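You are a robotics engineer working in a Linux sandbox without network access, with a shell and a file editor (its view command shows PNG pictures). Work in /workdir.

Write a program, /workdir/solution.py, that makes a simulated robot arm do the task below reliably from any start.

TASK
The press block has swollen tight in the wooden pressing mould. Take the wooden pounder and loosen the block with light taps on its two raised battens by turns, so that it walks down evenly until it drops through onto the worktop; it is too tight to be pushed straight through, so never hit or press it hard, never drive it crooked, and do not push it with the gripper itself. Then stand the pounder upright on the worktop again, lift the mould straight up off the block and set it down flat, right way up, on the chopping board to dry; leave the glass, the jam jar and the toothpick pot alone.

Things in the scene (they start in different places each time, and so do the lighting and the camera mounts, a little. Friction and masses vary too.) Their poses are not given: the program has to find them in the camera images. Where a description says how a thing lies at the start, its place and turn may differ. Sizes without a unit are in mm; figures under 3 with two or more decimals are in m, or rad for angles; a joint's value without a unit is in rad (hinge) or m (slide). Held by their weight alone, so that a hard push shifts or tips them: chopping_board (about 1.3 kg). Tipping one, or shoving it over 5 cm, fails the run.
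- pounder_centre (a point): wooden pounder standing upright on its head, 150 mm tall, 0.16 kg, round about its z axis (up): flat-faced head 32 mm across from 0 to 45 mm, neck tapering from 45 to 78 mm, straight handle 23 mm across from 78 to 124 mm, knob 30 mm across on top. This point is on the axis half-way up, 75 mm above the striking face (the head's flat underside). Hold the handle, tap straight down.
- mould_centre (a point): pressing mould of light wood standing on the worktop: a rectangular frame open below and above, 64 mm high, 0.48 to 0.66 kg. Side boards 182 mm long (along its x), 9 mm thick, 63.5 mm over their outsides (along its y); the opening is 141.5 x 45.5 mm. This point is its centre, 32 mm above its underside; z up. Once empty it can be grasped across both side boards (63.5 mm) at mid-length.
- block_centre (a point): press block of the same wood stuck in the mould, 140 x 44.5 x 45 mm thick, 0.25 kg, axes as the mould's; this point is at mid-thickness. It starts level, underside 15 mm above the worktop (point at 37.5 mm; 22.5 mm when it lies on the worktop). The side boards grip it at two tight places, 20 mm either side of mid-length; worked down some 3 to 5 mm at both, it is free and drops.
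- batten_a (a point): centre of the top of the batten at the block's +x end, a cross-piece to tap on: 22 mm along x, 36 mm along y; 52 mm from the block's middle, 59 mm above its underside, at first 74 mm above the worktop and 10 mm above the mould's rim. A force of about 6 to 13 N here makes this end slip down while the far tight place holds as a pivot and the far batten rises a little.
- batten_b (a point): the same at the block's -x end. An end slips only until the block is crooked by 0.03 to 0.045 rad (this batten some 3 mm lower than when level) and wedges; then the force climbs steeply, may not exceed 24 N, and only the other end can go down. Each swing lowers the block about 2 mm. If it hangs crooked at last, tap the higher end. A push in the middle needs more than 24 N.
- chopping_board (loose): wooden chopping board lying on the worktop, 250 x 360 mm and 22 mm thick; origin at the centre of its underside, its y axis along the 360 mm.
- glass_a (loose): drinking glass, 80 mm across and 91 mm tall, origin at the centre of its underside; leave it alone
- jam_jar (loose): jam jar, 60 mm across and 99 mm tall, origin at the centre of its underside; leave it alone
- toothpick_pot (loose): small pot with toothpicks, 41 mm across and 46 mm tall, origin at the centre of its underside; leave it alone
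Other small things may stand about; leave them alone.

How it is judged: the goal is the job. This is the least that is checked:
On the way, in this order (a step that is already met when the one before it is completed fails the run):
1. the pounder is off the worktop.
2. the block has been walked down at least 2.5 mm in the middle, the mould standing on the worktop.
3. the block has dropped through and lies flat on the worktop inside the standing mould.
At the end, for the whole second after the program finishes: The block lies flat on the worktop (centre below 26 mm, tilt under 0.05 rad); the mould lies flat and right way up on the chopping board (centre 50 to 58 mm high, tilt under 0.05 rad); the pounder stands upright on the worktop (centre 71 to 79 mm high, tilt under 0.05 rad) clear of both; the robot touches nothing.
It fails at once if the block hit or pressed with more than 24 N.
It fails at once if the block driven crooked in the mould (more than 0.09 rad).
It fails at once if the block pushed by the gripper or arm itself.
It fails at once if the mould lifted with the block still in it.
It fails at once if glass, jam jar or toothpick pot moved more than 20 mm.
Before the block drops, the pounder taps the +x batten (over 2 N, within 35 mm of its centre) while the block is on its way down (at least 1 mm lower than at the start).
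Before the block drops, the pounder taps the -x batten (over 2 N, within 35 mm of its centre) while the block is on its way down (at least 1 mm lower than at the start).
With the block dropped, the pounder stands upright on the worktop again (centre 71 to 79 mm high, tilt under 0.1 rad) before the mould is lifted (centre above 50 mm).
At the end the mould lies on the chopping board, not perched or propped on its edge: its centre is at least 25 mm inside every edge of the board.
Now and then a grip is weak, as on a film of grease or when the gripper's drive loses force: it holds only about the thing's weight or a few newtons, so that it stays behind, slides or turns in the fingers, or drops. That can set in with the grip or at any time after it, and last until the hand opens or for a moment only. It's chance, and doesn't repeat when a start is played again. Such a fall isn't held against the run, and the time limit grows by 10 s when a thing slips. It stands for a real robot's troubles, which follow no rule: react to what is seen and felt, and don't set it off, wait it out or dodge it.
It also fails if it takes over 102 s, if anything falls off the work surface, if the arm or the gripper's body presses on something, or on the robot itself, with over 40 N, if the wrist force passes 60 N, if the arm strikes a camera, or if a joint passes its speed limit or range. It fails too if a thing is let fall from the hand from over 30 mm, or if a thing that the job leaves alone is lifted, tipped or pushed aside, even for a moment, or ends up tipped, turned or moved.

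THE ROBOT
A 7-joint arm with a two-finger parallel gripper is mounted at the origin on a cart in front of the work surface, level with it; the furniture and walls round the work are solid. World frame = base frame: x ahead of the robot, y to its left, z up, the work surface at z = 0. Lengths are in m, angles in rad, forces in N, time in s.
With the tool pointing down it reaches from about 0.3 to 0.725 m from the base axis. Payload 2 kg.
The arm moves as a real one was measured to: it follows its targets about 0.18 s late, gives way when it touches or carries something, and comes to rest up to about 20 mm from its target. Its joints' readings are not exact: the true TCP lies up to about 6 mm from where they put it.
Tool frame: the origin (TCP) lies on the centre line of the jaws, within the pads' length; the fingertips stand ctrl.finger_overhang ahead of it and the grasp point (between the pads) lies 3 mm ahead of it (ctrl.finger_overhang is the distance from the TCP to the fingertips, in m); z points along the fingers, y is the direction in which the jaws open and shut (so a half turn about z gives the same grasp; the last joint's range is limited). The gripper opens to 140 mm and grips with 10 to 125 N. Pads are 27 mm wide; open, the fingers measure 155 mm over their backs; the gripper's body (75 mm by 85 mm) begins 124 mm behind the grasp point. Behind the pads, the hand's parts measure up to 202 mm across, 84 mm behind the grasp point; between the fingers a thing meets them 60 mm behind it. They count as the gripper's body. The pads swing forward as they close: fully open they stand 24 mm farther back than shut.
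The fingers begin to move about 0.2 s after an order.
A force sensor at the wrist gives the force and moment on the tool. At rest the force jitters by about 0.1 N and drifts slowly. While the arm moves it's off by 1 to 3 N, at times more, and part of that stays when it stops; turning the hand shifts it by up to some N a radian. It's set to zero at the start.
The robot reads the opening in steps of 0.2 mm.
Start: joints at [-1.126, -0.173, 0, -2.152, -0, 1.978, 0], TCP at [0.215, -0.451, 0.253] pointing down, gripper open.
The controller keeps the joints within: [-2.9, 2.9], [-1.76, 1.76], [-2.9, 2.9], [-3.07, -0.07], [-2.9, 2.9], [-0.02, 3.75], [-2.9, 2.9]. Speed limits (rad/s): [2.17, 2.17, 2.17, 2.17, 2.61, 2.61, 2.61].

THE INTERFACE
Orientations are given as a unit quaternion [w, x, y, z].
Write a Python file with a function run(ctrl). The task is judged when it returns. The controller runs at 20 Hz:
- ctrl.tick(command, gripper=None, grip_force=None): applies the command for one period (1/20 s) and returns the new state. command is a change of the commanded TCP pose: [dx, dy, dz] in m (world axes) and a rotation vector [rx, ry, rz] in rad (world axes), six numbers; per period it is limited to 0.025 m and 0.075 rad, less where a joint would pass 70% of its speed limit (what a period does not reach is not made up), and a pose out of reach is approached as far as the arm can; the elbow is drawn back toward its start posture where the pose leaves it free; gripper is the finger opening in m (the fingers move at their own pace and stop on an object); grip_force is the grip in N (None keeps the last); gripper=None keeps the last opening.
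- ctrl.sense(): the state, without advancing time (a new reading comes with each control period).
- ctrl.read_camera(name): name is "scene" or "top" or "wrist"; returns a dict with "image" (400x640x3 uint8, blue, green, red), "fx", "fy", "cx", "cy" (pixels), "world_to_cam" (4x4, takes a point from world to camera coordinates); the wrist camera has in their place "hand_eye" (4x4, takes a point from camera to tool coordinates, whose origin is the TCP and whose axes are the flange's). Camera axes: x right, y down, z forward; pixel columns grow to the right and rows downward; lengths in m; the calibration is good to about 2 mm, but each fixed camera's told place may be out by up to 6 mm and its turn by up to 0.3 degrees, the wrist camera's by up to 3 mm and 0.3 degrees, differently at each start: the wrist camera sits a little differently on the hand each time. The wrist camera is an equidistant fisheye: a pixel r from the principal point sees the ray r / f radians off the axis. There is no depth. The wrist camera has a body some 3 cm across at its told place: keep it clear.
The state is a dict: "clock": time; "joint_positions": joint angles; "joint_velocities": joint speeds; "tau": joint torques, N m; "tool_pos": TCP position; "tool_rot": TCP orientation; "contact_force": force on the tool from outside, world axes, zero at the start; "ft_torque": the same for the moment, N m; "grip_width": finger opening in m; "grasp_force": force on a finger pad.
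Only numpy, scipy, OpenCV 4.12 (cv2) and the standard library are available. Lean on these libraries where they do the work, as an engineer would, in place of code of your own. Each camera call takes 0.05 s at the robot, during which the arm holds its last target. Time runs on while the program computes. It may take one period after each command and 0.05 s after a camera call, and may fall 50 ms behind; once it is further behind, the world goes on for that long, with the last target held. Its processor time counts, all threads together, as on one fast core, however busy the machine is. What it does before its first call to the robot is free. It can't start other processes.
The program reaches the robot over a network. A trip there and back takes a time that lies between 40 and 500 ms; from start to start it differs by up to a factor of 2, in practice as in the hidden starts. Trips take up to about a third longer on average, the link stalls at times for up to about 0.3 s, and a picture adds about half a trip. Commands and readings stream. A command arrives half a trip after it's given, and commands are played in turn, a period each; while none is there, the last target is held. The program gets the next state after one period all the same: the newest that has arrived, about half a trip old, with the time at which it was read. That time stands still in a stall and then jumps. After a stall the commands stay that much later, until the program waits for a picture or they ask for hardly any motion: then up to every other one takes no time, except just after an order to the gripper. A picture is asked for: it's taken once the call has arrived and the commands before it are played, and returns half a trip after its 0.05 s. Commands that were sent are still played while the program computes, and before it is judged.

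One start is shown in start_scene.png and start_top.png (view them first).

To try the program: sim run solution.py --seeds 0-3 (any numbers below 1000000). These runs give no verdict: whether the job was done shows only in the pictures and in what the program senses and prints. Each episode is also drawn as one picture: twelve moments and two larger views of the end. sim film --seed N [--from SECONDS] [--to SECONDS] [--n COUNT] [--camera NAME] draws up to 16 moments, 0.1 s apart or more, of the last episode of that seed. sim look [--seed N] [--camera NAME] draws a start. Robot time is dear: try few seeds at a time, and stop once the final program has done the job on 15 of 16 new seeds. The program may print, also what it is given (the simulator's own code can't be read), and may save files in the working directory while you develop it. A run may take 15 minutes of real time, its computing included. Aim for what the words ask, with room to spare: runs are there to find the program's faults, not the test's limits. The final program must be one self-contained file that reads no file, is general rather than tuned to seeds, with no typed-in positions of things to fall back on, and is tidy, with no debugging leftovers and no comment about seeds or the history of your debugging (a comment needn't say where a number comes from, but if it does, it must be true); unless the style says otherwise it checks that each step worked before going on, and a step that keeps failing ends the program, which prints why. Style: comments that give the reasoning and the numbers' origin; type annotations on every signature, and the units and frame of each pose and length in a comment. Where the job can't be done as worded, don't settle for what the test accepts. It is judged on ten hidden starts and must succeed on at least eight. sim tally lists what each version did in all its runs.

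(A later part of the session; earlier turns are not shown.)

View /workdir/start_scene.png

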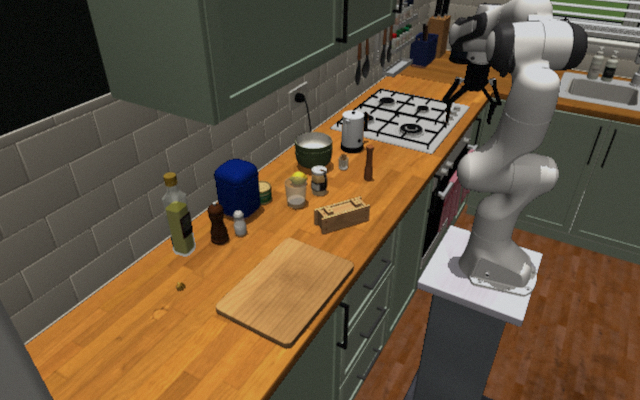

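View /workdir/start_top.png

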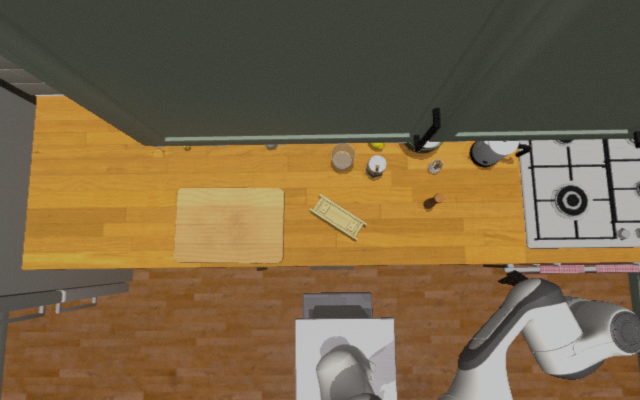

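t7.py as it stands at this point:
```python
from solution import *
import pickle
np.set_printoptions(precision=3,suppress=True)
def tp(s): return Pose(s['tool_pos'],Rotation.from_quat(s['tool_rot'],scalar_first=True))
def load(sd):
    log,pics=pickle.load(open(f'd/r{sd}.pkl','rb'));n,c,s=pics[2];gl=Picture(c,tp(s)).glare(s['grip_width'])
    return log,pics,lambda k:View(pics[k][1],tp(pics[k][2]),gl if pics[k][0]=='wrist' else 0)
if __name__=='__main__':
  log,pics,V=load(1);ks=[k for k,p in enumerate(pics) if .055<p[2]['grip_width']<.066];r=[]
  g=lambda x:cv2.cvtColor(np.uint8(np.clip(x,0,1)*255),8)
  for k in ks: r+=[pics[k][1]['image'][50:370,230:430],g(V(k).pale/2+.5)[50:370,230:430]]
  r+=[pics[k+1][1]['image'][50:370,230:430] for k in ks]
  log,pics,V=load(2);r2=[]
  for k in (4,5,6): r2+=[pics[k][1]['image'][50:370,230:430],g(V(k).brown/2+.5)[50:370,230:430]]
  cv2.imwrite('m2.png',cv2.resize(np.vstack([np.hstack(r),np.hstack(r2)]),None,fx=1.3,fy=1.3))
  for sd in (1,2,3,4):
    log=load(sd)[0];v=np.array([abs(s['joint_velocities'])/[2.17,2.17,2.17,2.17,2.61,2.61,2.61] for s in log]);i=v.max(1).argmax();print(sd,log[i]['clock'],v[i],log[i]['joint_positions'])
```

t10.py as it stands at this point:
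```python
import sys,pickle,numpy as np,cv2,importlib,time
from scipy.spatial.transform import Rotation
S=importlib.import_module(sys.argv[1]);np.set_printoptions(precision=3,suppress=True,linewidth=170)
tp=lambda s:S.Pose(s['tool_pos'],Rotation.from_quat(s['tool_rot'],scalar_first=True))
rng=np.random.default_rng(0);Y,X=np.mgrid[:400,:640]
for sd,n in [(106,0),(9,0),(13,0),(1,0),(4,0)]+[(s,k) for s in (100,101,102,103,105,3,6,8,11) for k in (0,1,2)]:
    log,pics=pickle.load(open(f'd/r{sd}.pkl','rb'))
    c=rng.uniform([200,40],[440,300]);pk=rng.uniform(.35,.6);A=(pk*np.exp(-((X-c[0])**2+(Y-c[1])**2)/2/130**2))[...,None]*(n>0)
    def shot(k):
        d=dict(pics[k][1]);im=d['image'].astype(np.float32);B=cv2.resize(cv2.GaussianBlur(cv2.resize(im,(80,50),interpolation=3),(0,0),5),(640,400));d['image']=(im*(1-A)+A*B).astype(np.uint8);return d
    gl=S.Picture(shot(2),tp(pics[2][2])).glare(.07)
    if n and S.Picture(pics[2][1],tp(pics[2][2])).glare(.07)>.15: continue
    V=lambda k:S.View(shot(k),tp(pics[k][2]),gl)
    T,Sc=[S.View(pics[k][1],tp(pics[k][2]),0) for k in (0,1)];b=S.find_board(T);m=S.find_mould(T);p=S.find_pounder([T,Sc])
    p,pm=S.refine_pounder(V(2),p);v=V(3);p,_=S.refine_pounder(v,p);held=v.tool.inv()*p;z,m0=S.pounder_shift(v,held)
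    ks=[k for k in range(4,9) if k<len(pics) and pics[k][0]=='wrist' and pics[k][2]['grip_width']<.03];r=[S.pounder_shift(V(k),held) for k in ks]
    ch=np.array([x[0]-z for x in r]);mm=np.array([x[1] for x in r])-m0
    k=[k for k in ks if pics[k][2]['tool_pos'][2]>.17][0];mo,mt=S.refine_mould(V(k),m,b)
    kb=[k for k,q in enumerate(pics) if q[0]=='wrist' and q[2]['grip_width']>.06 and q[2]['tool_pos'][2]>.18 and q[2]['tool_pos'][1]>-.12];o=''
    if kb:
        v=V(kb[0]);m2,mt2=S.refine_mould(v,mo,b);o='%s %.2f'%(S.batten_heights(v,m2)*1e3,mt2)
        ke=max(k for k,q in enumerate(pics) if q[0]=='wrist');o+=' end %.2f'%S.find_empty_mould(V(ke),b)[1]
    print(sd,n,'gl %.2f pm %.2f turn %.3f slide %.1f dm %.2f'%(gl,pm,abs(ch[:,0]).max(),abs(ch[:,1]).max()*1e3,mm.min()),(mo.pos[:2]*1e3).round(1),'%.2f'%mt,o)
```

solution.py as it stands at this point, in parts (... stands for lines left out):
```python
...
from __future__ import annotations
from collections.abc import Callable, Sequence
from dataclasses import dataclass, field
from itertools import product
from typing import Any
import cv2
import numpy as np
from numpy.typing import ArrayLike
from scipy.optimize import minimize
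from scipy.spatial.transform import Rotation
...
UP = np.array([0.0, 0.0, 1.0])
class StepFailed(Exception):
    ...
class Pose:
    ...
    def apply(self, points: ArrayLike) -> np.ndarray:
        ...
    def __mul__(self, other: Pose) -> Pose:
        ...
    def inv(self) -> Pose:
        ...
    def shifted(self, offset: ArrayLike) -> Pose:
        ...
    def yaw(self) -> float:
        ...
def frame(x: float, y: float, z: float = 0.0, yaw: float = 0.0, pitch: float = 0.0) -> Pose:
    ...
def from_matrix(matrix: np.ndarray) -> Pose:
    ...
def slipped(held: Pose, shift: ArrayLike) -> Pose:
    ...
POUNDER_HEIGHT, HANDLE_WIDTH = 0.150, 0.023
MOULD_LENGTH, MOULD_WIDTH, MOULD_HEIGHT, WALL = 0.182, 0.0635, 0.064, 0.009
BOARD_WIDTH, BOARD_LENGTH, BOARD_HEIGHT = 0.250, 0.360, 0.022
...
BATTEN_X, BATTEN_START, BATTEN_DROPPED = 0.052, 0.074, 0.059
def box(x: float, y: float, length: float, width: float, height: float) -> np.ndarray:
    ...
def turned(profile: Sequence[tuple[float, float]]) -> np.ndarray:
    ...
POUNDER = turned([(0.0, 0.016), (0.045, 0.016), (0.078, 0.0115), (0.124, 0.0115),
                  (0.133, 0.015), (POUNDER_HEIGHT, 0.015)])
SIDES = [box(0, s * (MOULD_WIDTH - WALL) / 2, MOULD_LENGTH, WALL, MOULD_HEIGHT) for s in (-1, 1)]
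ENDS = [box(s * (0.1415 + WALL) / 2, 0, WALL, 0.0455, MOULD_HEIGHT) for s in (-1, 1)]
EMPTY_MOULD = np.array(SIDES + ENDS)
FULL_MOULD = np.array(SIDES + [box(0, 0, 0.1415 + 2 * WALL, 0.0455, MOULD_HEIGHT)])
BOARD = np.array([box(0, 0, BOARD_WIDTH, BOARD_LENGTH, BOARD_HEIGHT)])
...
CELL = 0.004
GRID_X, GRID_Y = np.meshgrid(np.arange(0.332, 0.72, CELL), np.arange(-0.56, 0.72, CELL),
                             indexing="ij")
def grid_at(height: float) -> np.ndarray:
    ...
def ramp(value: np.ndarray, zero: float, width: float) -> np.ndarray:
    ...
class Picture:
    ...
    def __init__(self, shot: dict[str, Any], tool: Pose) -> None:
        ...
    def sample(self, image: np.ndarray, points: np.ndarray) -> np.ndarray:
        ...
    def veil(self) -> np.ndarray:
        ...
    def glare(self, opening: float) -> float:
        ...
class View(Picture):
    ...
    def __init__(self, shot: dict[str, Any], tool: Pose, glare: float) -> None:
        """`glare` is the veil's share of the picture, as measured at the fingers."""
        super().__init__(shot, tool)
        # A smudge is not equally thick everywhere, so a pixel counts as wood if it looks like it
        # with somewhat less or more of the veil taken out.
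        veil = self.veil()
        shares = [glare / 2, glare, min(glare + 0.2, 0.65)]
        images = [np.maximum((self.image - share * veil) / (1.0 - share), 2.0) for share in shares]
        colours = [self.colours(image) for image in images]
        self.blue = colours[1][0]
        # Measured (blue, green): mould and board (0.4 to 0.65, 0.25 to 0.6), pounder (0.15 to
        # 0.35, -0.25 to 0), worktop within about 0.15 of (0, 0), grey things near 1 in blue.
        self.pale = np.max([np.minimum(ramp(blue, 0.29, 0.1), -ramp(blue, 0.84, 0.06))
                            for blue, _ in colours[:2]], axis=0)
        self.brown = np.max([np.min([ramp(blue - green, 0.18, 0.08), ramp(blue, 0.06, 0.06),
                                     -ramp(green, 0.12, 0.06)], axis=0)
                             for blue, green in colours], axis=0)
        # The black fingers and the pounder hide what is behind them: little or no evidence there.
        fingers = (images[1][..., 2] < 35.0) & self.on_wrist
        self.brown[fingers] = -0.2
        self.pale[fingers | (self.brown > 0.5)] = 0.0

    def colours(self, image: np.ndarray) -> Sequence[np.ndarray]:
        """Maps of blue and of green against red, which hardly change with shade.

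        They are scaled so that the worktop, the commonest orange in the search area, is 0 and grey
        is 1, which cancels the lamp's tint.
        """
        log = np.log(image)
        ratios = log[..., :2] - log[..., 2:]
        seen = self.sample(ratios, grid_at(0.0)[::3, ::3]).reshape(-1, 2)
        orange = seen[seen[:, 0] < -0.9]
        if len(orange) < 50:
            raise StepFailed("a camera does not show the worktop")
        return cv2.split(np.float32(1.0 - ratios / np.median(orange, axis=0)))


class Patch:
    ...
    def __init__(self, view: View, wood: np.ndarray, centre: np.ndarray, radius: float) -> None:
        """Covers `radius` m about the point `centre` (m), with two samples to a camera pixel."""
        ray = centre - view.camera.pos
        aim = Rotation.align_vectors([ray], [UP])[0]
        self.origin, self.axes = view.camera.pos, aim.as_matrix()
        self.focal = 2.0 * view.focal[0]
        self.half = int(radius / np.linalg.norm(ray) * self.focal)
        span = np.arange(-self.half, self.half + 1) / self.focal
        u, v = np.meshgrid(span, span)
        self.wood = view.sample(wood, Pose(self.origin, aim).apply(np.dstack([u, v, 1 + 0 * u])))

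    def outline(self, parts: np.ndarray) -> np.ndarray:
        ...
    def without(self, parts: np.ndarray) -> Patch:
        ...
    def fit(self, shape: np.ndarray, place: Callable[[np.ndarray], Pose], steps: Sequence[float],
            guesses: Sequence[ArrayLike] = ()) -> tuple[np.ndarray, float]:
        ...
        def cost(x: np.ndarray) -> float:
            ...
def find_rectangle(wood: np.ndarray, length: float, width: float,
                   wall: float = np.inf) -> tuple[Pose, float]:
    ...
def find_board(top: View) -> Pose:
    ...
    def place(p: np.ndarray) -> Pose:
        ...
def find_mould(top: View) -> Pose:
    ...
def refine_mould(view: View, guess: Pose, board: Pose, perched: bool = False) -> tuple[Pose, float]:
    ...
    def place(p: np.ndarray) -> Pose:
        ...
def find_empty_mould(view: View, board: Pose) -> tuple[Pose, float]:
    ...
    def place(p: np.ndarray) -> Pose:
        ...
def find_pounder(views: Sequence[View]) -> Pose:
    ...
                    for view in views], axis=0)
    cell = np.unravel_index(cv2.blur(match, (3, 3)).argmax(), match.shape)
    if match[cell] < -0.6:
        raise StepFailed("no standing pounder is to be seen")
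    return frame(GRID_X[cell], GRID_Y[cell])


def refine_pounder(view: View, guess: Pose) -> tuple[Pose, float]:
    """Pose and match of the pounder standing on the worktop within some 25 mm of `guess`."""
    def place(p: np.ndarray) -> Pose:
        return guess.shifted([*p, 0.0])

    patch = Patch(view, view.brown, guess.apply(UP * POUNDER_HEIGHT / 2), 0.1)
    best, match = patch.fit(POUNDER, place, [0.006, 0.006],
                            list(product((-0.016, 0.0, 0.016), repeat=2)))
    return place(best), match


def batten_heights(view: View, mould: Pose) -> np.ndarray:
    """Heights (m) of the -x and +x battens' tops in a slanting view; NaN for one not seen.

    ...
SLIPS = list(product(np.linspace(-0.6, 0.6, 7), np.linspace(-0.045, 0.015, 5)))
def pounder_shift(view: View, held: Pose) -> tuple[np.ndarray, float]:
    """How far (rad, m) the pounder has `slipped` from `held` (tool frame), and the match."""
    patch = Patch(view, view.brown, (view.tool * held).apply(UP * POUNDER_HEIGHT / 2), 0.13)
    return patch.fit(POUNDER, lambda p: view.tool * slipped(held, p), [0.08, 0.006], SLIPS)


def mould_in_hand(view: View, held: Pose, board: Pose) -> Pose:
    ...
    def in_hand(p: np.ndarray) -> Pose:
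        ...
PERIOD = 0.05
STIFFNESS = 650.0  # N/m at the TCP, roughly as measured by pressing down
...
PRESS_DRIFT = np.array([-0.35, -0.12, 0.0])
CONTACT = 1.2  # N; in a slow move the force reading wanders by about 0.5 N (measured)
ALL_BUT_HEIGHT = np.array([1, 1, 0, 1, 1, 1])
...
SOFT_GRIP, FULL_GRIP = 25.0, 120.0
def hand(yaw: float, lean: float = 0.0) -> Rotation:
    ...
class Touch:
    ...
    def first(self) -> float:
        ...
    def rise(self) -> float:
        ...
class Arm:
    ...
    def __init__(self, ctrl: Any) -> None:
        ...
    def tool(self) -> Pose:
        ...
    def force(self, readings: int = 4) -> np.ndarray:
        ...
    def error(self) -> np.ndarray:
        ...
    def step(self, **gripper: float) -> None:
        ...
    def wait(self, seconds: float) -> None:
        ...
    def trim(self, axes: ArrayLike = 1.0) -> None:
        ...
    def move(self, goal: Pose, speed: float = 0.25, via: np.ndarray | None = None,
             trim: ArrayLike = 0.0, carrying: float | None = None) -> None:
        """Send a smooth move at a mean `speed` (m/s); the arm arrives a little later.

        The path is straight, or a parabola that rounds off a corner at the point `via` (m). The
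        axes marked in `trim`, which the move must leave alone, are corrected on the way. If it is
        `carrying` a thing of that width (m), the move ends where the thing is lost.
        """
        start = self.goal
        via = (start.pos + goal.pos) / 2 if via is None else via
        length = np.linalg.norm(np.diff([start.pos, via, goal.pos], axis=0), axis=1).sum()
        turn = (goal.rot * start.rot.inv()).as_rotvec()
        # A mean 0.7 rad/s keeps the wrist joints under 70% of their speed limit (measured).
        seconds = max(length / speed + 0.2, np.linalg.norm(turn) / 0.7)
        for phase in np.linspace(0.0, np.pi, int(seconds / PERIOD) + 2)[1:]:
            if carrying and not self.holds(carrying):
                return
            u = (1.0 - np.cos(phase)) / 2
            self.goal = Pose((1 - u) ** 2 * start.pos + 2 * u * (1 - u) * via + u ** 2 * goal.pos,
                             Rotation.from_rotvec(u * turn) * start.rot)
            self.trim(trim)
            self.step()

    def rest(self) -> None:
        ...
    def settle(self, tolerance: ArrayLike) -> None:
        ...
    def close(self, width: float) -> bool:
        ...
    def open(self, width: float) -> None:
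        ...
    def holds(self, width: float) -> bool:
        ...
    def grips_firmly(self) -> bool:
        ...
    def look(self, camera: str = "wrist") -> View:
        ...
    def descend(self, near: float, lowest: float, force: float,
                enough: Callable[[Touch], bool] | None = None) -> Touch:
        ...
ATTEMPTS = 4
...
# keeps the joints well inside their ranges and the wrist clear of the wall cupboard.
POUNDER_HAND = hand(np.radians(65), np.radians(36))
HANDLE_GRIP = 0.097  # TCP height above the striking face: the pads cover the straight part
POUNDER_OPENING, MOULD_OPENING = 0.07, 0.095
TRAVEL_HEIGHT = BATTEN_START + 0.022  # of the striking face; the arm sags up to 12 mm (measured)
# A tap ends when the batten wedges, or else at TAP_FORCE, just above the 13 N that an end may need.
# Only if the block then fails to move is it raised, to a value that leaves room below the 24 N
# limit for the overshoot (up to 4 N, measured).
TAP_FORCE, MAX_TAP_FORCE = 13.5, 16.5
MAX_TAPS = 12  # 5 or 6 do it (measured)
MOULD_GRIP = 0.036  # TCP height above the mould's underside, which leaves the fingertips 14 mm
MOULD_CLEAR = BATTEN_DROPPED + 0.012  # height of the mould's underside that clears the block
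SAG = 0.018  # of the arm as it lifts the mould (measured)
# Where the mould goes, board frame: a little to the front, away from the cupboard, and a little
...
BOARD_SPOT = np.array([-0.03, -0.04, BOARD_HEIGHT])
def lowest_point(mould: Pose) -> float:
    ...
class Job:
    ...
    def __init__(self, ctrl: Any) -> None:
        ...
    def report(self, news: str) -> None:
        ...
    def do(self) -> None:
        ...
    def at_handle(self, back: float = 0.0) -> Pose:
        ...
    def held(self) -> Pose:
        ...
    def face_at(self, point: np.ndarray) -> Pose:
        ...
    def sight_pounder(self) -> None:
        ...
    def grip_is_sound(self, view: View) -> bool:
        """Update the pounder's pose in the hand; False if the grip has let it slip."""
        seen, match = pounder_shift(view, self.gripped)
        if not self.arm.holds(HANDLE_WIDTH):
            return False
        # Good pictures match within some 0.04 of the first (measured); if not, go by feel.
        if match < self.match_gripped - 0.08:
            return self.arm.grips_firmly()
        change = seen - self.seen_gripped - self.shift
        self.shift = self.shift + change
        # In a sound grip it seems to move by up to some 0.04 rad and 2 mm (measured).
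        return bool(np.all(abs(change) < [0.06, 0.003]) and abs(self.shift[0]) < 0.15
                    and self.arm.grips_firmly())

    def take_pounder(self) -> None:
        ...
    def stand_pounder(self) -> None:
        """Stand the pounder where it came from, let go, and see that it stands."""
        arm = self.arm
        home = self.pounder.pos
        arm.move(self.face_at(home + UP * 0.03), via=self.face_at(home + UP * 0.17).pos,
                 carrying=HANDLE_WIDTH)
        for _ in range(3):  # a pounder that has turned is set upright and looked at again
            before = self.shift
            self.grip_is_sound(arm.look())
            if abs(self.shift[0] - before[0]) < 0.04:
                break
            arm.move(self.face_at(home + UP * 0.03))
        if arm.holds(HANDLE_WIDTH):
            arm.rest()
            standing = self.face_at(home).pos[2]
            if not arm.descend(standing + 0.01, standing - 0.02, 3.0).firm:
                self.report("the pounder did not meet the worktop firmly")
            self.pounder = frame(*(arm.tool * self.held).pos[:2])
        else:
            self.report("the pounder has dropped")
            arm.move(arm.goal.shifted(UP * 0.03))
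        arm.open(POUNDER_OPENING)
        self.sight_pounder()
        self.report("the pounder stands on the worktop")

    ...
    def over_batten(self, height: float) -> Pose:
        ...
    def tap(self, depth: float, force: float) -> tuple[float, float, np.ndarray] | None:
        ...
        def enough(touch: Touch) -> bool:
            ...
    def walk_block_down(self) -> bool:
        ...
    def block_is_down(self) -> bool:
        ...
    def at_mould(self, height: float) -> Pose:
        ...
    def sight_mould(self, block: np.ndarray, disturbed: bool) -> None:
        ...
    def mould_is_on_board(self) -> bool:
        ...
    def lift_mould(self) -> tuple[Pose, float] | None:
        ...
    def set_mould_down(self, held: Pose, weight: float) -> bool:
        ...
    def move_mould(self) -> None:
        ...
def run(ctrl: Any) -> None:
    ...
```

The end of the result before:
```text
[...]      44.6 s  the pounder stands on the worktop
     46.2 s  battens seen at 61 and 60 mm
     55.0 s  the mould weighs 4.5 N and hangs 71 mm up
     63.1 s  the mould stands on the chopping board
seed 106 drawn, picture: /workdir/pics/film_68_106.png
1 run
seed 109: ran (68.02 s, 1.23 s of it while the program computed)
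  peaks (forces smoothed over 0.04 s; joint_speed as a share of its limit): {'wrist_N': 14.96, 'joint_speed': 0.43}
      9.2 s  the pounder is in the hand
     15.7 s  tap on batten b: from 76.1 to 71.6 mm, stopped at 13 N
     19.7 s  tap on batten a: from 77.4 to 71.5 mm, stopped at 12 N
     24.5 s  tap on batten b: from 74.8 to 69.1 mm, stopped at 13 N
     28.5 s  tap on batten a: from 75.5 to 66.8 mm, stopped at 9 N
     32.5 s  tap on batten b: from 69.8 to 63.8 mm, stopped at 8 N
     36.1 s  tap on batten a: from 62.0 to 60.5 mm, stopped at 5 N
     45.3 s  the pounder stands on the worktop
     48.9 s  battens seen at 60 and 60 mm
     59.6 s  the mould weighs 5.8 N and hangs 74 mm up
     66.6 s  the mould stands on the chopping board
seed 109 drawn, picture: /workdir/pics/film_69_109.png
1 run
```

```bash
cd /workdir; python3 - <<'E'
s=open('solution.py').read()
def rep(a,b):
    global s
    assert s.count(a)==1,a
    s=s.replace(a,b)
def between(a,b,new):
    global s
    i=s.index(a);j=s.index(b,i);s=s[:i]+new+s[j:]
between('''        # A smudge is not equally''','    def colours(','''        # A smudge is not equally thick everywhere, so the maps are also made with less and with
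        # more of the veil taken out.
        veil = self.veil()
        shares = [glare, 0.5 * glare, 0.75 * glare, glare + 0.1, glare + 0.2]
        images = [np.maximum((self.image - share * veil) / (1.0 - share), 2.0) for share in shares]
        colours = [self.colours(image) for image in images]
        self.blue = colours[0][0]
        # Measured (blue, green): mould and board (0.4 to 0.65, 0.25 to 0.6), pounder (0.15 to
        # 0.35, -0.25 to 0), worktop within about 0.15 of (0, 0), grey things near 1 in blue.
        self.pale = np.max([np.minimum(ramp(blue, 0.29, 0.1), -ramp(blue, 0.84, 0.06))
                            for blue, _ in colours[:2]], axis=0)
        self.browns = [np.min([ramp(blue - green, 0.18, 0.08), ramp(blue, 0.06, 0.06),
                               -ramp(green, 0.12, 0.06)], axis=0) for blue, green in colours]
        # The black fingers and the pounder hide what is behind them: little or no evidence there.
        fingers = (images[0][..., 2] < 35.0) & self.on_wrist
        for brown in self.browns:
            brown[fingers] = -0.2
        self.brown = np.max(self.browns, axis=0)
        self.pale[fingers | (np.max(self.browns[:3], axis=0) > 0.5)] = 0.0

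''')
rep('''def refine_pounder(''','''def pounder_patch(view: View, expected: Pose) -> Patch:
    """The patch, out of the view's brown maps, in which the pounder's head stands out best."""
    patch = Patch(view, view.brown, expected.apply(UP * POUNDER_HEIGHT / 2), 0.13)
    head = patch.outline(expected.apply(POUNDER[:2]))
    surround = cv2.dilate(head, np.ones((41, 41))) - head
    patch.wood = max((view.sample(brown, patch.points) for brown in view.browns),
                     key=lambda wood: cv2.mean(wood, head)[0] - cv2.mean(wood, surround)[0])
    return patch


def refine_pounder(''')
rep('''    patch = Patch(view, view.brown, guess.apply(UP * POUNDER_HEIGHT / 2), 0.1)
    best, match = patch.fit(POUNDER, place, [0.006, 0.006],
                            list(product((-0.016, 0.0, 0.016), repeat=2)))
''','''    guesses = list(product((-0.016, 0.0, 0.016), repeat=2))
    best, match = pounder_patch(view, guess).fit(POUNDER, place, [0.006, 0.006], guesses)
''')
rep('''    patch = Patch(view, view.brown, (view.tool * held).apply(UP * POUNDER_HEIGHT / 2), 0.13)
''','''    patch = pounder_patch(view, view.tool * held)
''')
rep('''        self.wood = view.sample(wood, Pose(self.origin, aim).apply(np.dstack([u, v, 1 + 0 * u])))
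''','''        self.points = Pose(self.origin, aim).apply(np.dstack([u, v, np.ones_like(u)]))  # on rays
        self.wood = view.sample(wood, self.points)
''')
open('solution.py','w').write(s)
t=open('t10.py').read()
t=t.replace("range(4,9)","range(4,14)").replace("(s,k) for s in (100,101,102,103,105,3,6,8,11) for k in (0,1,2)]","(s,k) for s in (100,101,102,103,105,3,8,11) for k in (0,1,2,3,4)]")
t=t.replace("r=[S.pounder_shift","t0=time.process_time();r=[S.pounder_shift").replace("    ch=np","    dt=(time.process_time()-t0)/len(ks);ch=np").replace("'%.2f'%mt,o)","'%.2f'%mt,o,'%.2fs'%dt)")
open('t10.py','w').write(t)
E
python3 t10.py solution
```

```text
106 0 gl 0.55 pm 0.83 turn 0.019 slide 0.4 dm -0.04 [540.5 -80.9] 0.97  0.62s
9 0 gl 0.41 pm 0.83 turn 0.051 slide 0.8 dm -0.05 [512.6 -29.2] 0.98 [59.5 60. ] 0.98 end 0.86 0.50s
13 0 gl 0.27 pm 0.85 turn 0.016 slide 0.3 dm -0.03 [516.6  23.7] 0.97 [61.5 60.5] 0.98 end 0.79 0.50s
1 0 gl 0.29 pm 0.89 turn 0.008 slide 0.4 dm -0.01 [536.9  27.1] 0.97 [58.5 60. ] 0.98 end 0.89 0.55s
4 0 gl 0.29 pm 0.82 turn 0.022 slide 0.2 dm -0.03 [490.6 -28.5] 0.95 [61.  59.5] 0.97 end 0.87 0.51s
100 0 gl 0.37 pm 0.72 turn 0.007 slide 0.4 dm -0.01 [475.  -31.4] 0.97 [62. 62.] 0.98 end 0.89 0.54s
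101 0 gl 0.00 pm 0.82 turn 0.013 slide 1.7 dm -0.04 [488.8 -59.2] 0.97 [58.5 59. ] 0.97 end 0.89 0.55s
101 1 gl 0.34 pm 0.71 turn 0.011 slide 1.6 dm -0.02 [488.7 -58.8] 0.97 [58.5 59. ] 0.98 end 0.89 0.57s
101 2 gl 0.48 pm 0.74 turn 0.015 slide 1.3 dm -0.04 [488.6 -59.7] 0.98 [58.5 59.5] 0.98 end 0.87 0.61s
101 3 gl 0.35 pm 0.76 turn 0.011 slide 1.4 dm -0.03 [488.7 -58.8] 0.97 [58.5 59.5] 0.98 end 0.88 0.65s
101 4 gl 0.30 pm 0.76 turn 0.011 slide 1.4 dm -0.03 [488.8 -58.6] 0.97 [58.5 59. ] 0.98 end 0.88 0.57s
102 0 gl 0.00 pm 0.72 turn 0.022 slide 0.3 dm -0.01 [471.   37.5] 0.96 [60. 59.] 0.97 end 0.93 0.53s
102 1 gl 0.34 pm 0.70 turn 0.019 slide 0.7 dm -0.00 [471.   37.2] 0.97 [60. 59.] 0.97 end 0.91 0.52s
102 2 gl 0.26 pm 0.65 turn 0.027 slide 0.3 dm -0.02 [470.9  37. ] 0.96 [60. 59.] 0.97 end 0.92 0.50s
102 3 gl 0.20 pm 0.75 turn 0.027 slide 0.6 dm -0.01 [471.3  37.7] 0.94 [59.5 58.5] 0.96 end 0.92 0.51s
102 4 gl 0.18 pm 0.73 turn 0.025 slide 0.6 dm -0.01 [471.4  37.6] 0.96 [59.5 58.5] 0.97 end 0.93 0.55s
103 0 gl 0.42 pm 0.83 turn 0.020 slide 0.2 dm -0.01 [484.2 -50.5] 0.98 [60. 60.] 0.98 end 0.88 0.62s
105 0 gl 0.00 pm 0.81 turn 0.012 slide 0.3 dm -0.01 [458.8  81.4] 0.97 [58.5 58.5] 0.97 end 0.85 0.76s
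105 1 gl 0.35 pm 0.80 turn 0.015 slide 0.2 dm -0.00 [458.6  81.7] 0.98 [58.5 58.5] 0.98 end 0.77 0.58s
105 2 gl 0.47 pm 0.81 turn 0.016 slide 0.4 dm -0.02 [458.6  81.6] 0.98 [59. 59.] 0.98 end 0.80 0.60s
105 3 gl 0.47 pm 0.78 turn 0.016 slide 0.8 dm -0.01 [458.6  81.5] 0.98 [58.5 58.5] 0.98 end 0.77 0.51s
105 4 gl 0.19 pm 0.81 turn 0.014 slide 0.7 dm -0.00 [458.8  82.3] 0.97 [58.5 58.5] 0.98 end 0.69 0.49s
3 0 gl 0.00 pm 0.81 turn 0.016 slide 0.2 dm -0.00 [494.9  -6. ] 0.97 [58.5 59. ] 0.97 end 0.91 0.48s
3 1 gl 0.39 pm 0.75 turn 0.015 slide 0.8 dm -0.01 [494.9  -6.2] 0.98 [59. 59.] 0.98 end 0.91 0.48s
3 2 gl 0.36 pm 0.80 turn 0.009 slide 0.8 dm -0.01 [494.7  -6.4] 0.98 [59. 59.] 0.98 end 0.90 0.55s
3 3 gl 0.30 pm 0.80 turn 0.019 slide 0.5 dm -0.00 [494.8  -6.1] 0.97 [58.5 58.5] 0.98 end 0.92 0.52s
3 4 gl 0.30 pm 0.75 turn 0.012 slide 0.8 dm -0.01 [494.8  -6. ] 0.98 [58.5 59. ] 0.97 end 0.92 0.53s
8 0 gl 0.00 pm 0.89 turn 0.014 slide 0.3 dm -0.01 [462.   37.7] 0.97 [59. 60.] 0.97 end 0.87 0.52s
8 1 gl 0.33 pm 0.91 turn 0.010 slide 0.6 dm -0.00 [462.   37.7] 0.98 [59.5 60. ] 0.97 end 0.84 0.53s
8 2 gl 0.22 pm 0.90 turn 0.006 slide 0.3 dm -0.02 [462.1  37.6] 0.98 [59.5 60. ] 0.97 end 0.87 0.62s
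8 3 gl 0.48 pm 0.89 turn 0.012 slide 0.4 dm -0.02 [461.9  37.6] 0.98 [59.5 60. ] 0.98 end 0.85 0.57s
8 4 gl 0.24 pm 0.91 turn 0.006 slide 0.4 dm -0.01 [462.1  37.6] 0.98 [59.5 60. ] 0.97 end 0.87 0.57s
11 0 gl 0.00 pm 0.81 turn 0.023 slide 0.4 dm -0.02 [437.   4.] 0.96 [61.  60.5] 0.98 end 0.90 0.56s
11 1 gl 0.25 pm 0.83 turn 0.023 slide 0.4 dm -0.02 [437.    3.9] 0.96 [60.5 60. ] 0.98 end 0.88 0.53s
11 2 gl 0.18 pm 0.83 turn 0.024 slide 0.4 dm -0.02 [437.    4.3] 0.96 [61.  60.5] 0.98 end 0.87 0.46s
11 3 gl 0.40 pm 0.82 turn 0.018 slide 0.7 dm -0.02 [436.8   3.6] 0.96 [61.  60.5] 0.98 end 0.85 0.46s
11 4 gl 0.33 pm 0.83 turn 0.031 slide 0.4 dm -0.02 [437.    3.9] 0.96 [61.5 61. ] 0.98 end 0.89 0.57s
```

```bash
cd /workdir; python3 - <<'E'
from t7 import *
for sd,k in((2,5),(14,4),(0,7)):
    log,pics,V=load(sd);p=find_pounder([V(0),V(1)]);p,_=refine_pounder(V(2),p);v=V(3);p,_=refine_pounder(v,p);h=v.tool.inv()*p;z,m=pounder_shift(v,h);a,b=pounder_shift(V(k),h);print(sd,a-z,round(b-m,2))
E
sed -i 's/move by up to some 0.04 rad and 2 mm/move by up to some 0.03 rad and 2 mm/' solution.py; awk 'length>100{print FNR}' solution.py
cat > sum.sh <<'E'
grep -v -e printed -e drawn -e "in the hand$" -e "stands on the worktop" $1 | sed -E 's/.*tap on batten (.): from ([0-9]+)\.. to ([0-9]+)\.. mm, stopped at ([0-9]+) N/\1\2-\3@\4/; s/peaks \(.*\): //; s/^ +//' | tr '\n' ' ' | sed 's/seed /\nseed /g'; echo; grep -c slipped $1
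E
sim run solution.py --seeds 200-207 > out3.txt; bash sum.sh out3.txt; grep drawn out3.txt | head -1
```

```text
2 [-0.096 -0.001] 0.01
14 [-0.017 -0.005] -0.01
0 [-0.058  0.   ] -0.02

seed 200: ran (76.61 s, 4.07 s of it while the program computed) {'wrist_N': 15.86, 'joint_speed': 0.47} 11.8 s  the grip on the pounder failed b75-71@13 a75-71@13 b74-68@14 a75-66@10 b71-63@9 a61-60@5 58.7 s  battens seen at 60 and 58 mm 68.0 s  the mould weighs 4.6 N and hangs 74 mm up 75.1 s  the mould stands on the chopping board 
seed 201: ran (69.87 s, 3.92 s of it while the program computed) {'wrist_N': 14.06, 'joint_speed': 0.46} 12.2 s  the grip on the pounder failed b75-71@13 a76-70@13 b74-66@14 a72-65@7 b69-59@13 52.9 s  battens seen at 59 and 58 mm 60.8 s  the mould weighs 4.7 N and hangs 72 mm up 68.4 s  the mould stands on the chopping board 
seed 202: ran (65.45 s, 3.12 s of it while the program computed) {'wrist_N': 15.74, 'joint_speed': 0.43} b74-71@12 a75-71@10 b75-68@13 a74-66@9 b70-63@9 a60-60@4 47.0 s  battens seen at 61 and 61 mm 56.2 s  the mould weighs 5.2 N and hangs 72 mm up 64.0 s  the mould stands on the chopping board 
seed 203: ran (65.55 s, 3.01 s of it while the program computed) {'wrist_N': 14.32, 'joint_speed': 0.49} b75-71@13 a76-71@12 b76-66@14 a69-63@7 b59-59@4 45.1 s  battens seen at 61 and 60 mm 55.7 s  the mould weighs 5.1 N and hangs 64 mm up 64.0 s  the mould stands on the chopping board 
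seed 204: ran (62.93 s, 2.58 s of it while the program computed) {'wrist_N': 14.68, 'joint_speed': 0.67} b74-70@14 a76-71@13 b75-67@14 a71-65@8 b68-59@9 45.1 s  battens seen at 60 and 59 mm 53.9 s  the mould weighs 5.5 N and hangs 71 mm up 61.4 s  the mould stands on the chopping board 
seed 205: ran (66.95 s, 2.52 s of it while the program computed) {'wrist_N': 17.19, 'joint_speed': 0.62} b74-71@13 a75-70@13 b74-67@14 a72-66@8 b69-62@9 a60-59@4 48.2 s  battens seen at 61 and 60 mm 57.5 s  the mould weighs 4.4 N and hangs 75 mm up 65.5 s  the mould stands on the chopping board 
seed 206: ran (65.48 s, 2.66 s of it while the program computed) {'wrist_N': 15.74, 'joint_speed': 0.44} b74-71@12 a75-71@11 b74-68@13 a74-66@10 b70-63@8 a61-59@5 46.8 s  battens seen at 61 and 60 mm 56.9 s  the mould weighs 5.2 N and hangs 75 mm up 64.0 s  the mould stands on the chopping board 
seed 207: ran (69.17 s, 2.8 s of it while the program computed) {'wrist_N': 14.32, 'joint_speed': 0.46} b75-70@13 a76-70@13 b74-68@12 a74-66@9 b70-62@8 a59-59@4 49.9 s  battens seen at 59 and 58 mm 59.9 s  the mould weighs 4.3 N and hangs 68 mm up 67.7 s  the mould stands on the chopping board 8 run 
0
seed 200 drawn, picture: /workdir/pics/film_77_200.png
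```

```bash
cd /workdir; sim run solution.py --seeds 208-215 > out4.txt; bash sum.sh out4.txt; cat > ends.py <<'E'
import re,cv2,numpy as np
fs=re.findall(r'picture: (\S+)',open('out3.txt').read()+open('out4.txt').read());T=[]
for f in fs:
    im=cv2.imread(f);t=np.hstack([cv2.resize(im[60:180,80:215],(213,190)),cv2.resize(im[510:630,980:1115],(213,190)),im[815:1005,720:1060],cv2.resize(im[720:1050,170:430],(150,190))]);cv2.putText(t,f[-7:-4],(3,185),0,.7,(255,255,255),2);T.append(t)
cv2.imwrite('m.png',np.vstack([np.hstack(T[i:i+2]) for i in range(0,16,2)]))
E
python3 ends.py
```

View /workdir/m.png

```text

seed 208: ran (70.58 s, 2.6 s of it while the program computed) {'wrist_N': 15.25, 'joint_speed': 0.45} b74-72@13 a76-71@13 b75-68@13 a74-66@10 b70-64@7 a60-60@5 51.5 s  battens seen at 62 and 61 mm 61.8 s  the mould weighs 5.5 N and hangs 74 mm up 69.1 s  the mould stands on the chopping board 
seed 209: ran (93.86 s, 4.44 s of it while the program computed) {'wrist_N': 15.0, 'joint_speed': 0.7} 12.3 s  the grip on the pounder failed b74-71@14 a75-71@11 b74-68@12 a75-66@10 b70-63@9 a61-60@5 75.7 s  battens seen at 62 and 61 mm 86.0 s  the mould weighs 5.5 N and hangs 74 mm up 92.4 s  the mould stands on the chopping board 
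seed 210: ran (70.69 s, 2.75 s of it while the program computed) {'wrist_N': 15.86, 'joint_speed': 0.49} b74-70@14 a75-70@14 b74-67@13 a73-65@9 b69-62@8 a60-59@4 52.3 s  battens seen at 61 and 61 mm 61.4 s  the mould weighs 4.3 N and hangs 71 mm up 69.2 s  the mould stands on the chopping board 
seed 211: ran (68.12 s, 3.13 s of it while the program computed) {'wrist_N': 15.7, 'joint_speed': 0.41} b75-71@14 a76-71@13 b75-68@13 a75-66@9 b69-63@8 a60-60@5 50.2 s  battens seen at 60 and 60 mm 59.1 s  the mould weighs 6.1 N and hangs 72 mm up 66.6 s  the mould stands on the chopping board 
seed 212: ran (63.24 s, 2.77 s of it while the program computed) {'wrist_N': 13.33, 'joint_speed': 0.44} b75-71@13 a75-70@11 b76-68@13 a75-66@9 b69-63@8 a61-59@8 46.1 s  battens seen at 60 and 62 mm 54.3 s  the mould weighs 5.4 N and hangs 74 mm up 61.8 s  the mould stands on the chopping board 
seed 213: ran (70.98 s, 3.03 s of it while the program computed) {'wrist_N': 14.8, 'joint_speed': 0.45} b75-71@12 a75-71@10 b75-68@13 a75-66@8 b70-63@8 a61-60@5 51.5 s  battens seen at 61 and 60 mm 61.8 s  the mould weighs 4.6 N and hangs 72 mm up 69.5 s  the mould stands on the chopping board 
seed 214: ran (66.99 s, 2.48 s of it while the program computed) {'wrist_N': 13.9, 'joint_speed': 0.43} b75-70@13 a75-70@12 b74-68@12 a74-65@8 b69-62@9 a60-59@5 49.3 s  battens seen at 60 and 60 mm 58.0 s  the mould weighs 5.8 N and hangs 68 mm up 65.5 s  the mould stands on the chopping board 
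seed 215: ran (67.7 s, 2.47 s of it while the program computed) {'wrist_N': 14.44, 'joint_speed': 0.45} b74-71@13 a75-70@14 b74-67@12 a74-65@8 b68-63@8 a59-59@10 49.0 s  battens seen at 61 and 59 mm 58.4 s  the mould weighs 4.9 N and hangs 74 mm up 66.2 s  the mould stands on the chopping board 8 run 
1
```

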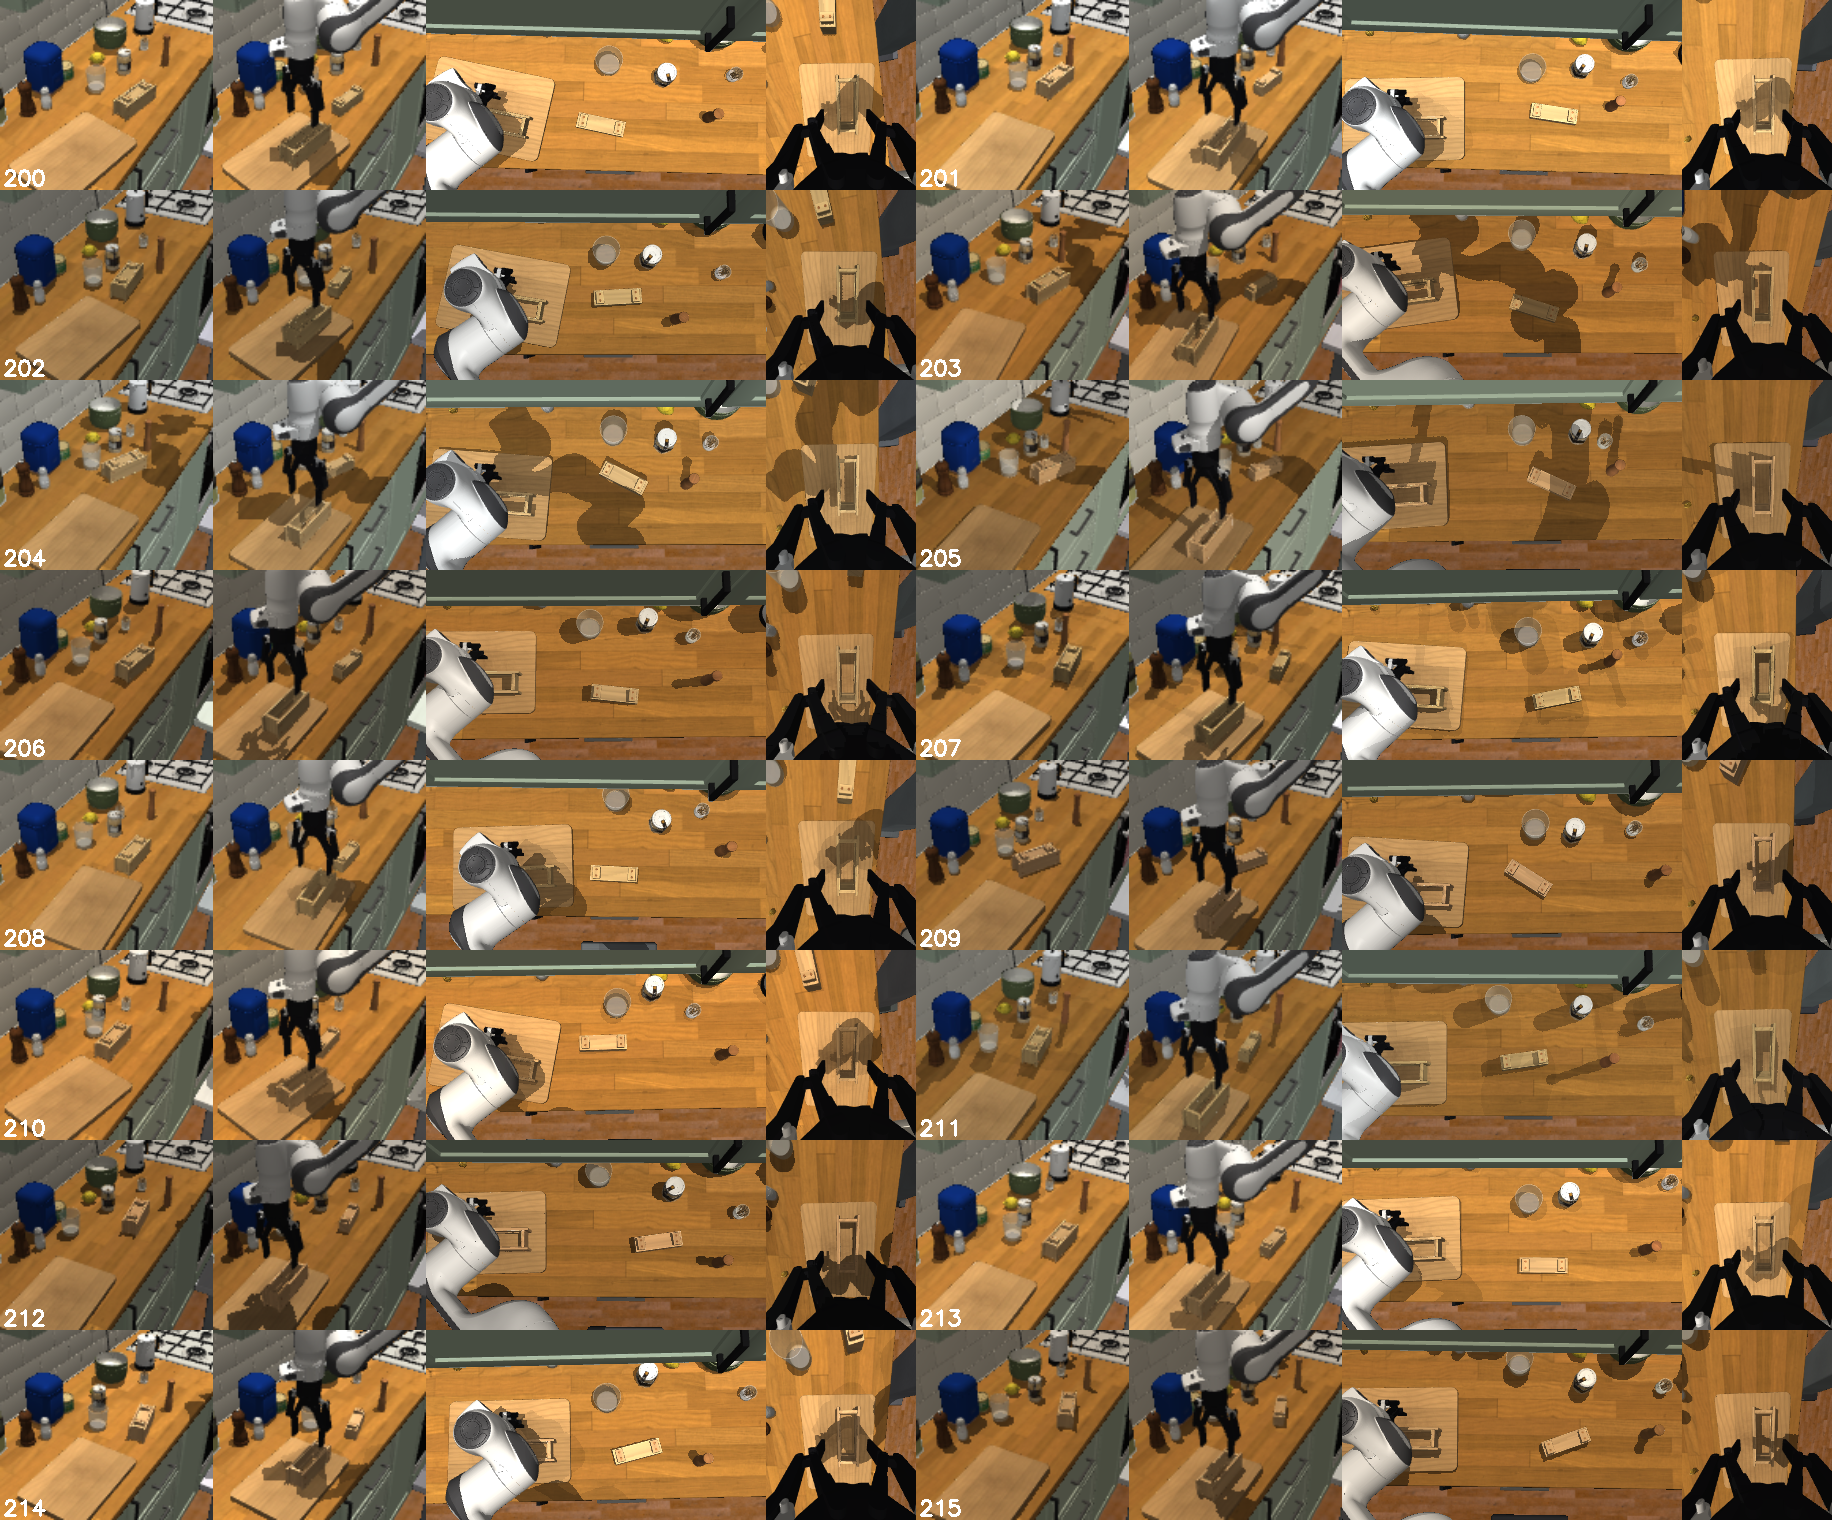

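```bash
cd /workdir; grep -A22 "seed 209: " out4.txt; cp solution.py old.py; python3 - <<'E'
import ast
s=o=open('solution.py').read()
for a,b in (("keeps the wrist joints under 70% of their speed limit (measured).","takes the wrist joints to at most 70% of their speed limit (measured)."),("(up to 4 N, measured)","(up to some 5 N, measured)")):
    assert s.count(a)==1;s=s.replace(a,b)
assert ast.dump(ast.parse(s))==ast.dump(ast.parse(o));open('solution.py','w').write(s)
print('unannotated',[f.name for f in ast.walk(ast.parse(s)) if isinstance(f,ast.FunctionDef) and (f.returns is None or any(a.annotation is None and a.arg!='self' for a in f.args.args))])
E
grep -n -i -e seed -e "open(" -e pickle solution.py; awk 'length>100{print FNR}' solution.py; mkdir -p scratch; mv $(ls *.py *.sh *.txt m.png m2.png p.png | grep -v '^solution.py$') d scratch/; ls; sim tally | tail -8
```

```text
seed 209: ran (93.86 s, 4.44 s of it while the program computed)
  peaks (forces smoothed over 0.04 s; joint_speed as a share of its limit): {'wrist_N': 15.0, 'joint_speed': 0.7}
  printed:
     12.3 s  the grip on the pounder failed
     18.7 s  the pounder is in the hand
     22.8 s  the pounder has slipped in the hand
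     31.2 s  the pounder stands on the worktop
     35.2 s  the pounder is in the hand
     42.0 s  tap on batten b: from 74.4 to 71.0 mm, stopped at 14 N
     46.6 s  tap on batten a: from 75.9 to 71.5 mm, stopped at 11 N
     51.0 s  tap on batten b: from 74.8 to 68.9 mm, stopped at 12 N
     55.2 s  tap on batten a: from 75.2 to 66.7 mm, stopped at 10 N
     59.3 s  tap on batten b: from 70.3 to 63.3 mm, stopped at 9 N
     63.2 s  tap on batten a: from 61.3 to 60.1 mm, stopped at 5 N
     71.9 s  the pounder stands on the worktop
     75.7 s  battens seen at 62 and 61 mm
     86.0 s  the mould weighs 5.5 N and hangs 74 mm up
     92.4 s  the mould stands on the chopping board
seed 210: ran (70.69 s, 2.75 s of it while the program computed)
  peaks (forces smoothed over 0.04 s; joint_speed as a share of its limit): {'wrist_N': 15.86, 'joint_speed': 0.49}
  printed:
     10.0 s  the pounder is in the hand
     17.1 s  tap on batten b: from 74.4 to 70.3 mm, stopped at 14 N
unannotated []
564:    def open(self, width: float) -> None:
748:            arm.open(POUNDER_OPENING)
773:        arm.open(POUNDER_OPENING)
940:            arm.open(MOULD_OPENING)
pics
scratch
solution.py
start_scene.png
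start_top.png
version 10, dev.py: 1 runs, on seeds 15; peak wrist force 14 N, highest fall 0 mm, largest shift of a thing to be left alone 0 mm
version 11, dev.py: 1 runs, on seeds 7; peak wrist force 14 N, highest fall 0 mm, largest shift of a thing to be left alone 0 mm
version 12, dev.py: 6 runs, on seeds 100-105; peak wrist force 16 N, highest fall 0 mm, largest shift of a thing to be left alone 0 mm
version 13, solution.py: 10 runs, on seeds 106-115; peak wrist force 18 N, highest fall 1 mm, largest shift of a thing to be left alone 0 mm
version 14, dev.py: 1 runs, on seeds 106; peak wrist force 3 N, highest fall 0 mm, largest shift of a thing to be left alone 0 mm
version 15, solution.py: 2 runs, on seeds 106,109; peak wrist force 15 N, highest fall 0 mm, largest shift of a thing to be left alone 0 mm
version 16, solution.py: 16 runs, on seeds 200-215; peak wrist force 17 N, highest fall 1 mm, largest shift of a thing to be left alone 0 mm
The program as it stands hasn't run.
```

```bash
cd /workdir; sim run solution.py --seeds 216 | tee scratch/out5.txt; cp $(grep -o '/workdir/pics/\S*' scratch/out5.txt) scratch/last.png; sim tally | tail -2
```

View /workdir/scratch/last.png

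```text
seed 216: ran (68.25 s, 2.35 s of it while the program computed)
  peaks (forces smoothed over 0.04 s; joint_speed as a share of its limit): {'wrist_N': 14.88, 'joint_speed': 0.46}
  printed:
      9.4 s  the pounder is in the hand
     15.9 s  tap on batten b: from 74.4 to 71.5 mm, stopped at 12 N
     20.4 s  tap on batten a: from 75.8 to 70.7 mm, stopped at 13 N
     24.9 s  tap on batten b: from 75.1 to 68.1 mm, stopped at 13 N
     28.8 s  tap on batten a: from 72.9 to 66.6 mm, stopped at 8 N
     32.8 s  tap on batten b: from 69.8 to 63.3 mm, stopped at 8 N
     36.9 s  tap on batten a: from 60.0 to 59.9 mm, stopped at 4 N
     45.9 s  the pounder stands on the worktop
     49.8 s  battens seen at 60 and 58 mm
     59.7 s  the mould weighs 5.6 N and hangs 71 mm up
     66.8 s  the mould stands on the chopping board
seed 216 drawn, picture: /workdir/pics/film_86_216.png
1 run
version 16, solution.py: 16 runs, on seeds 200-215; peak wrist force 17 N, highest fall 1 mm, largest shift of a thing to be left alone 0 mm
version 17, solution.py as it stands: 1 runs, on seeds 216; peak wrist force 15 N, highest fall 0 mm, largest shift of a thing to be left alone 0 mm
```

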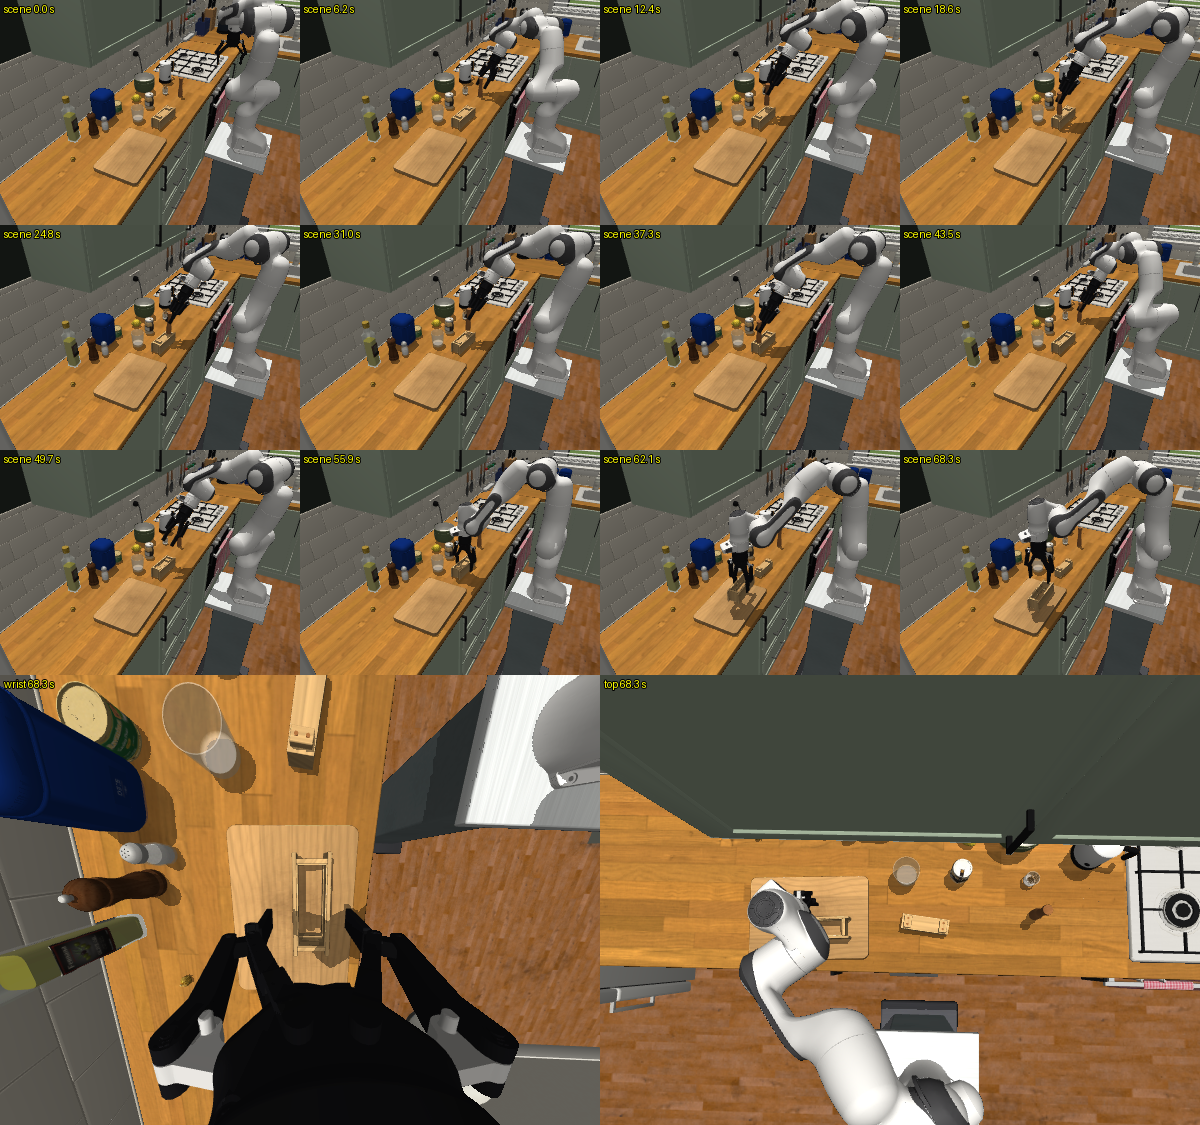

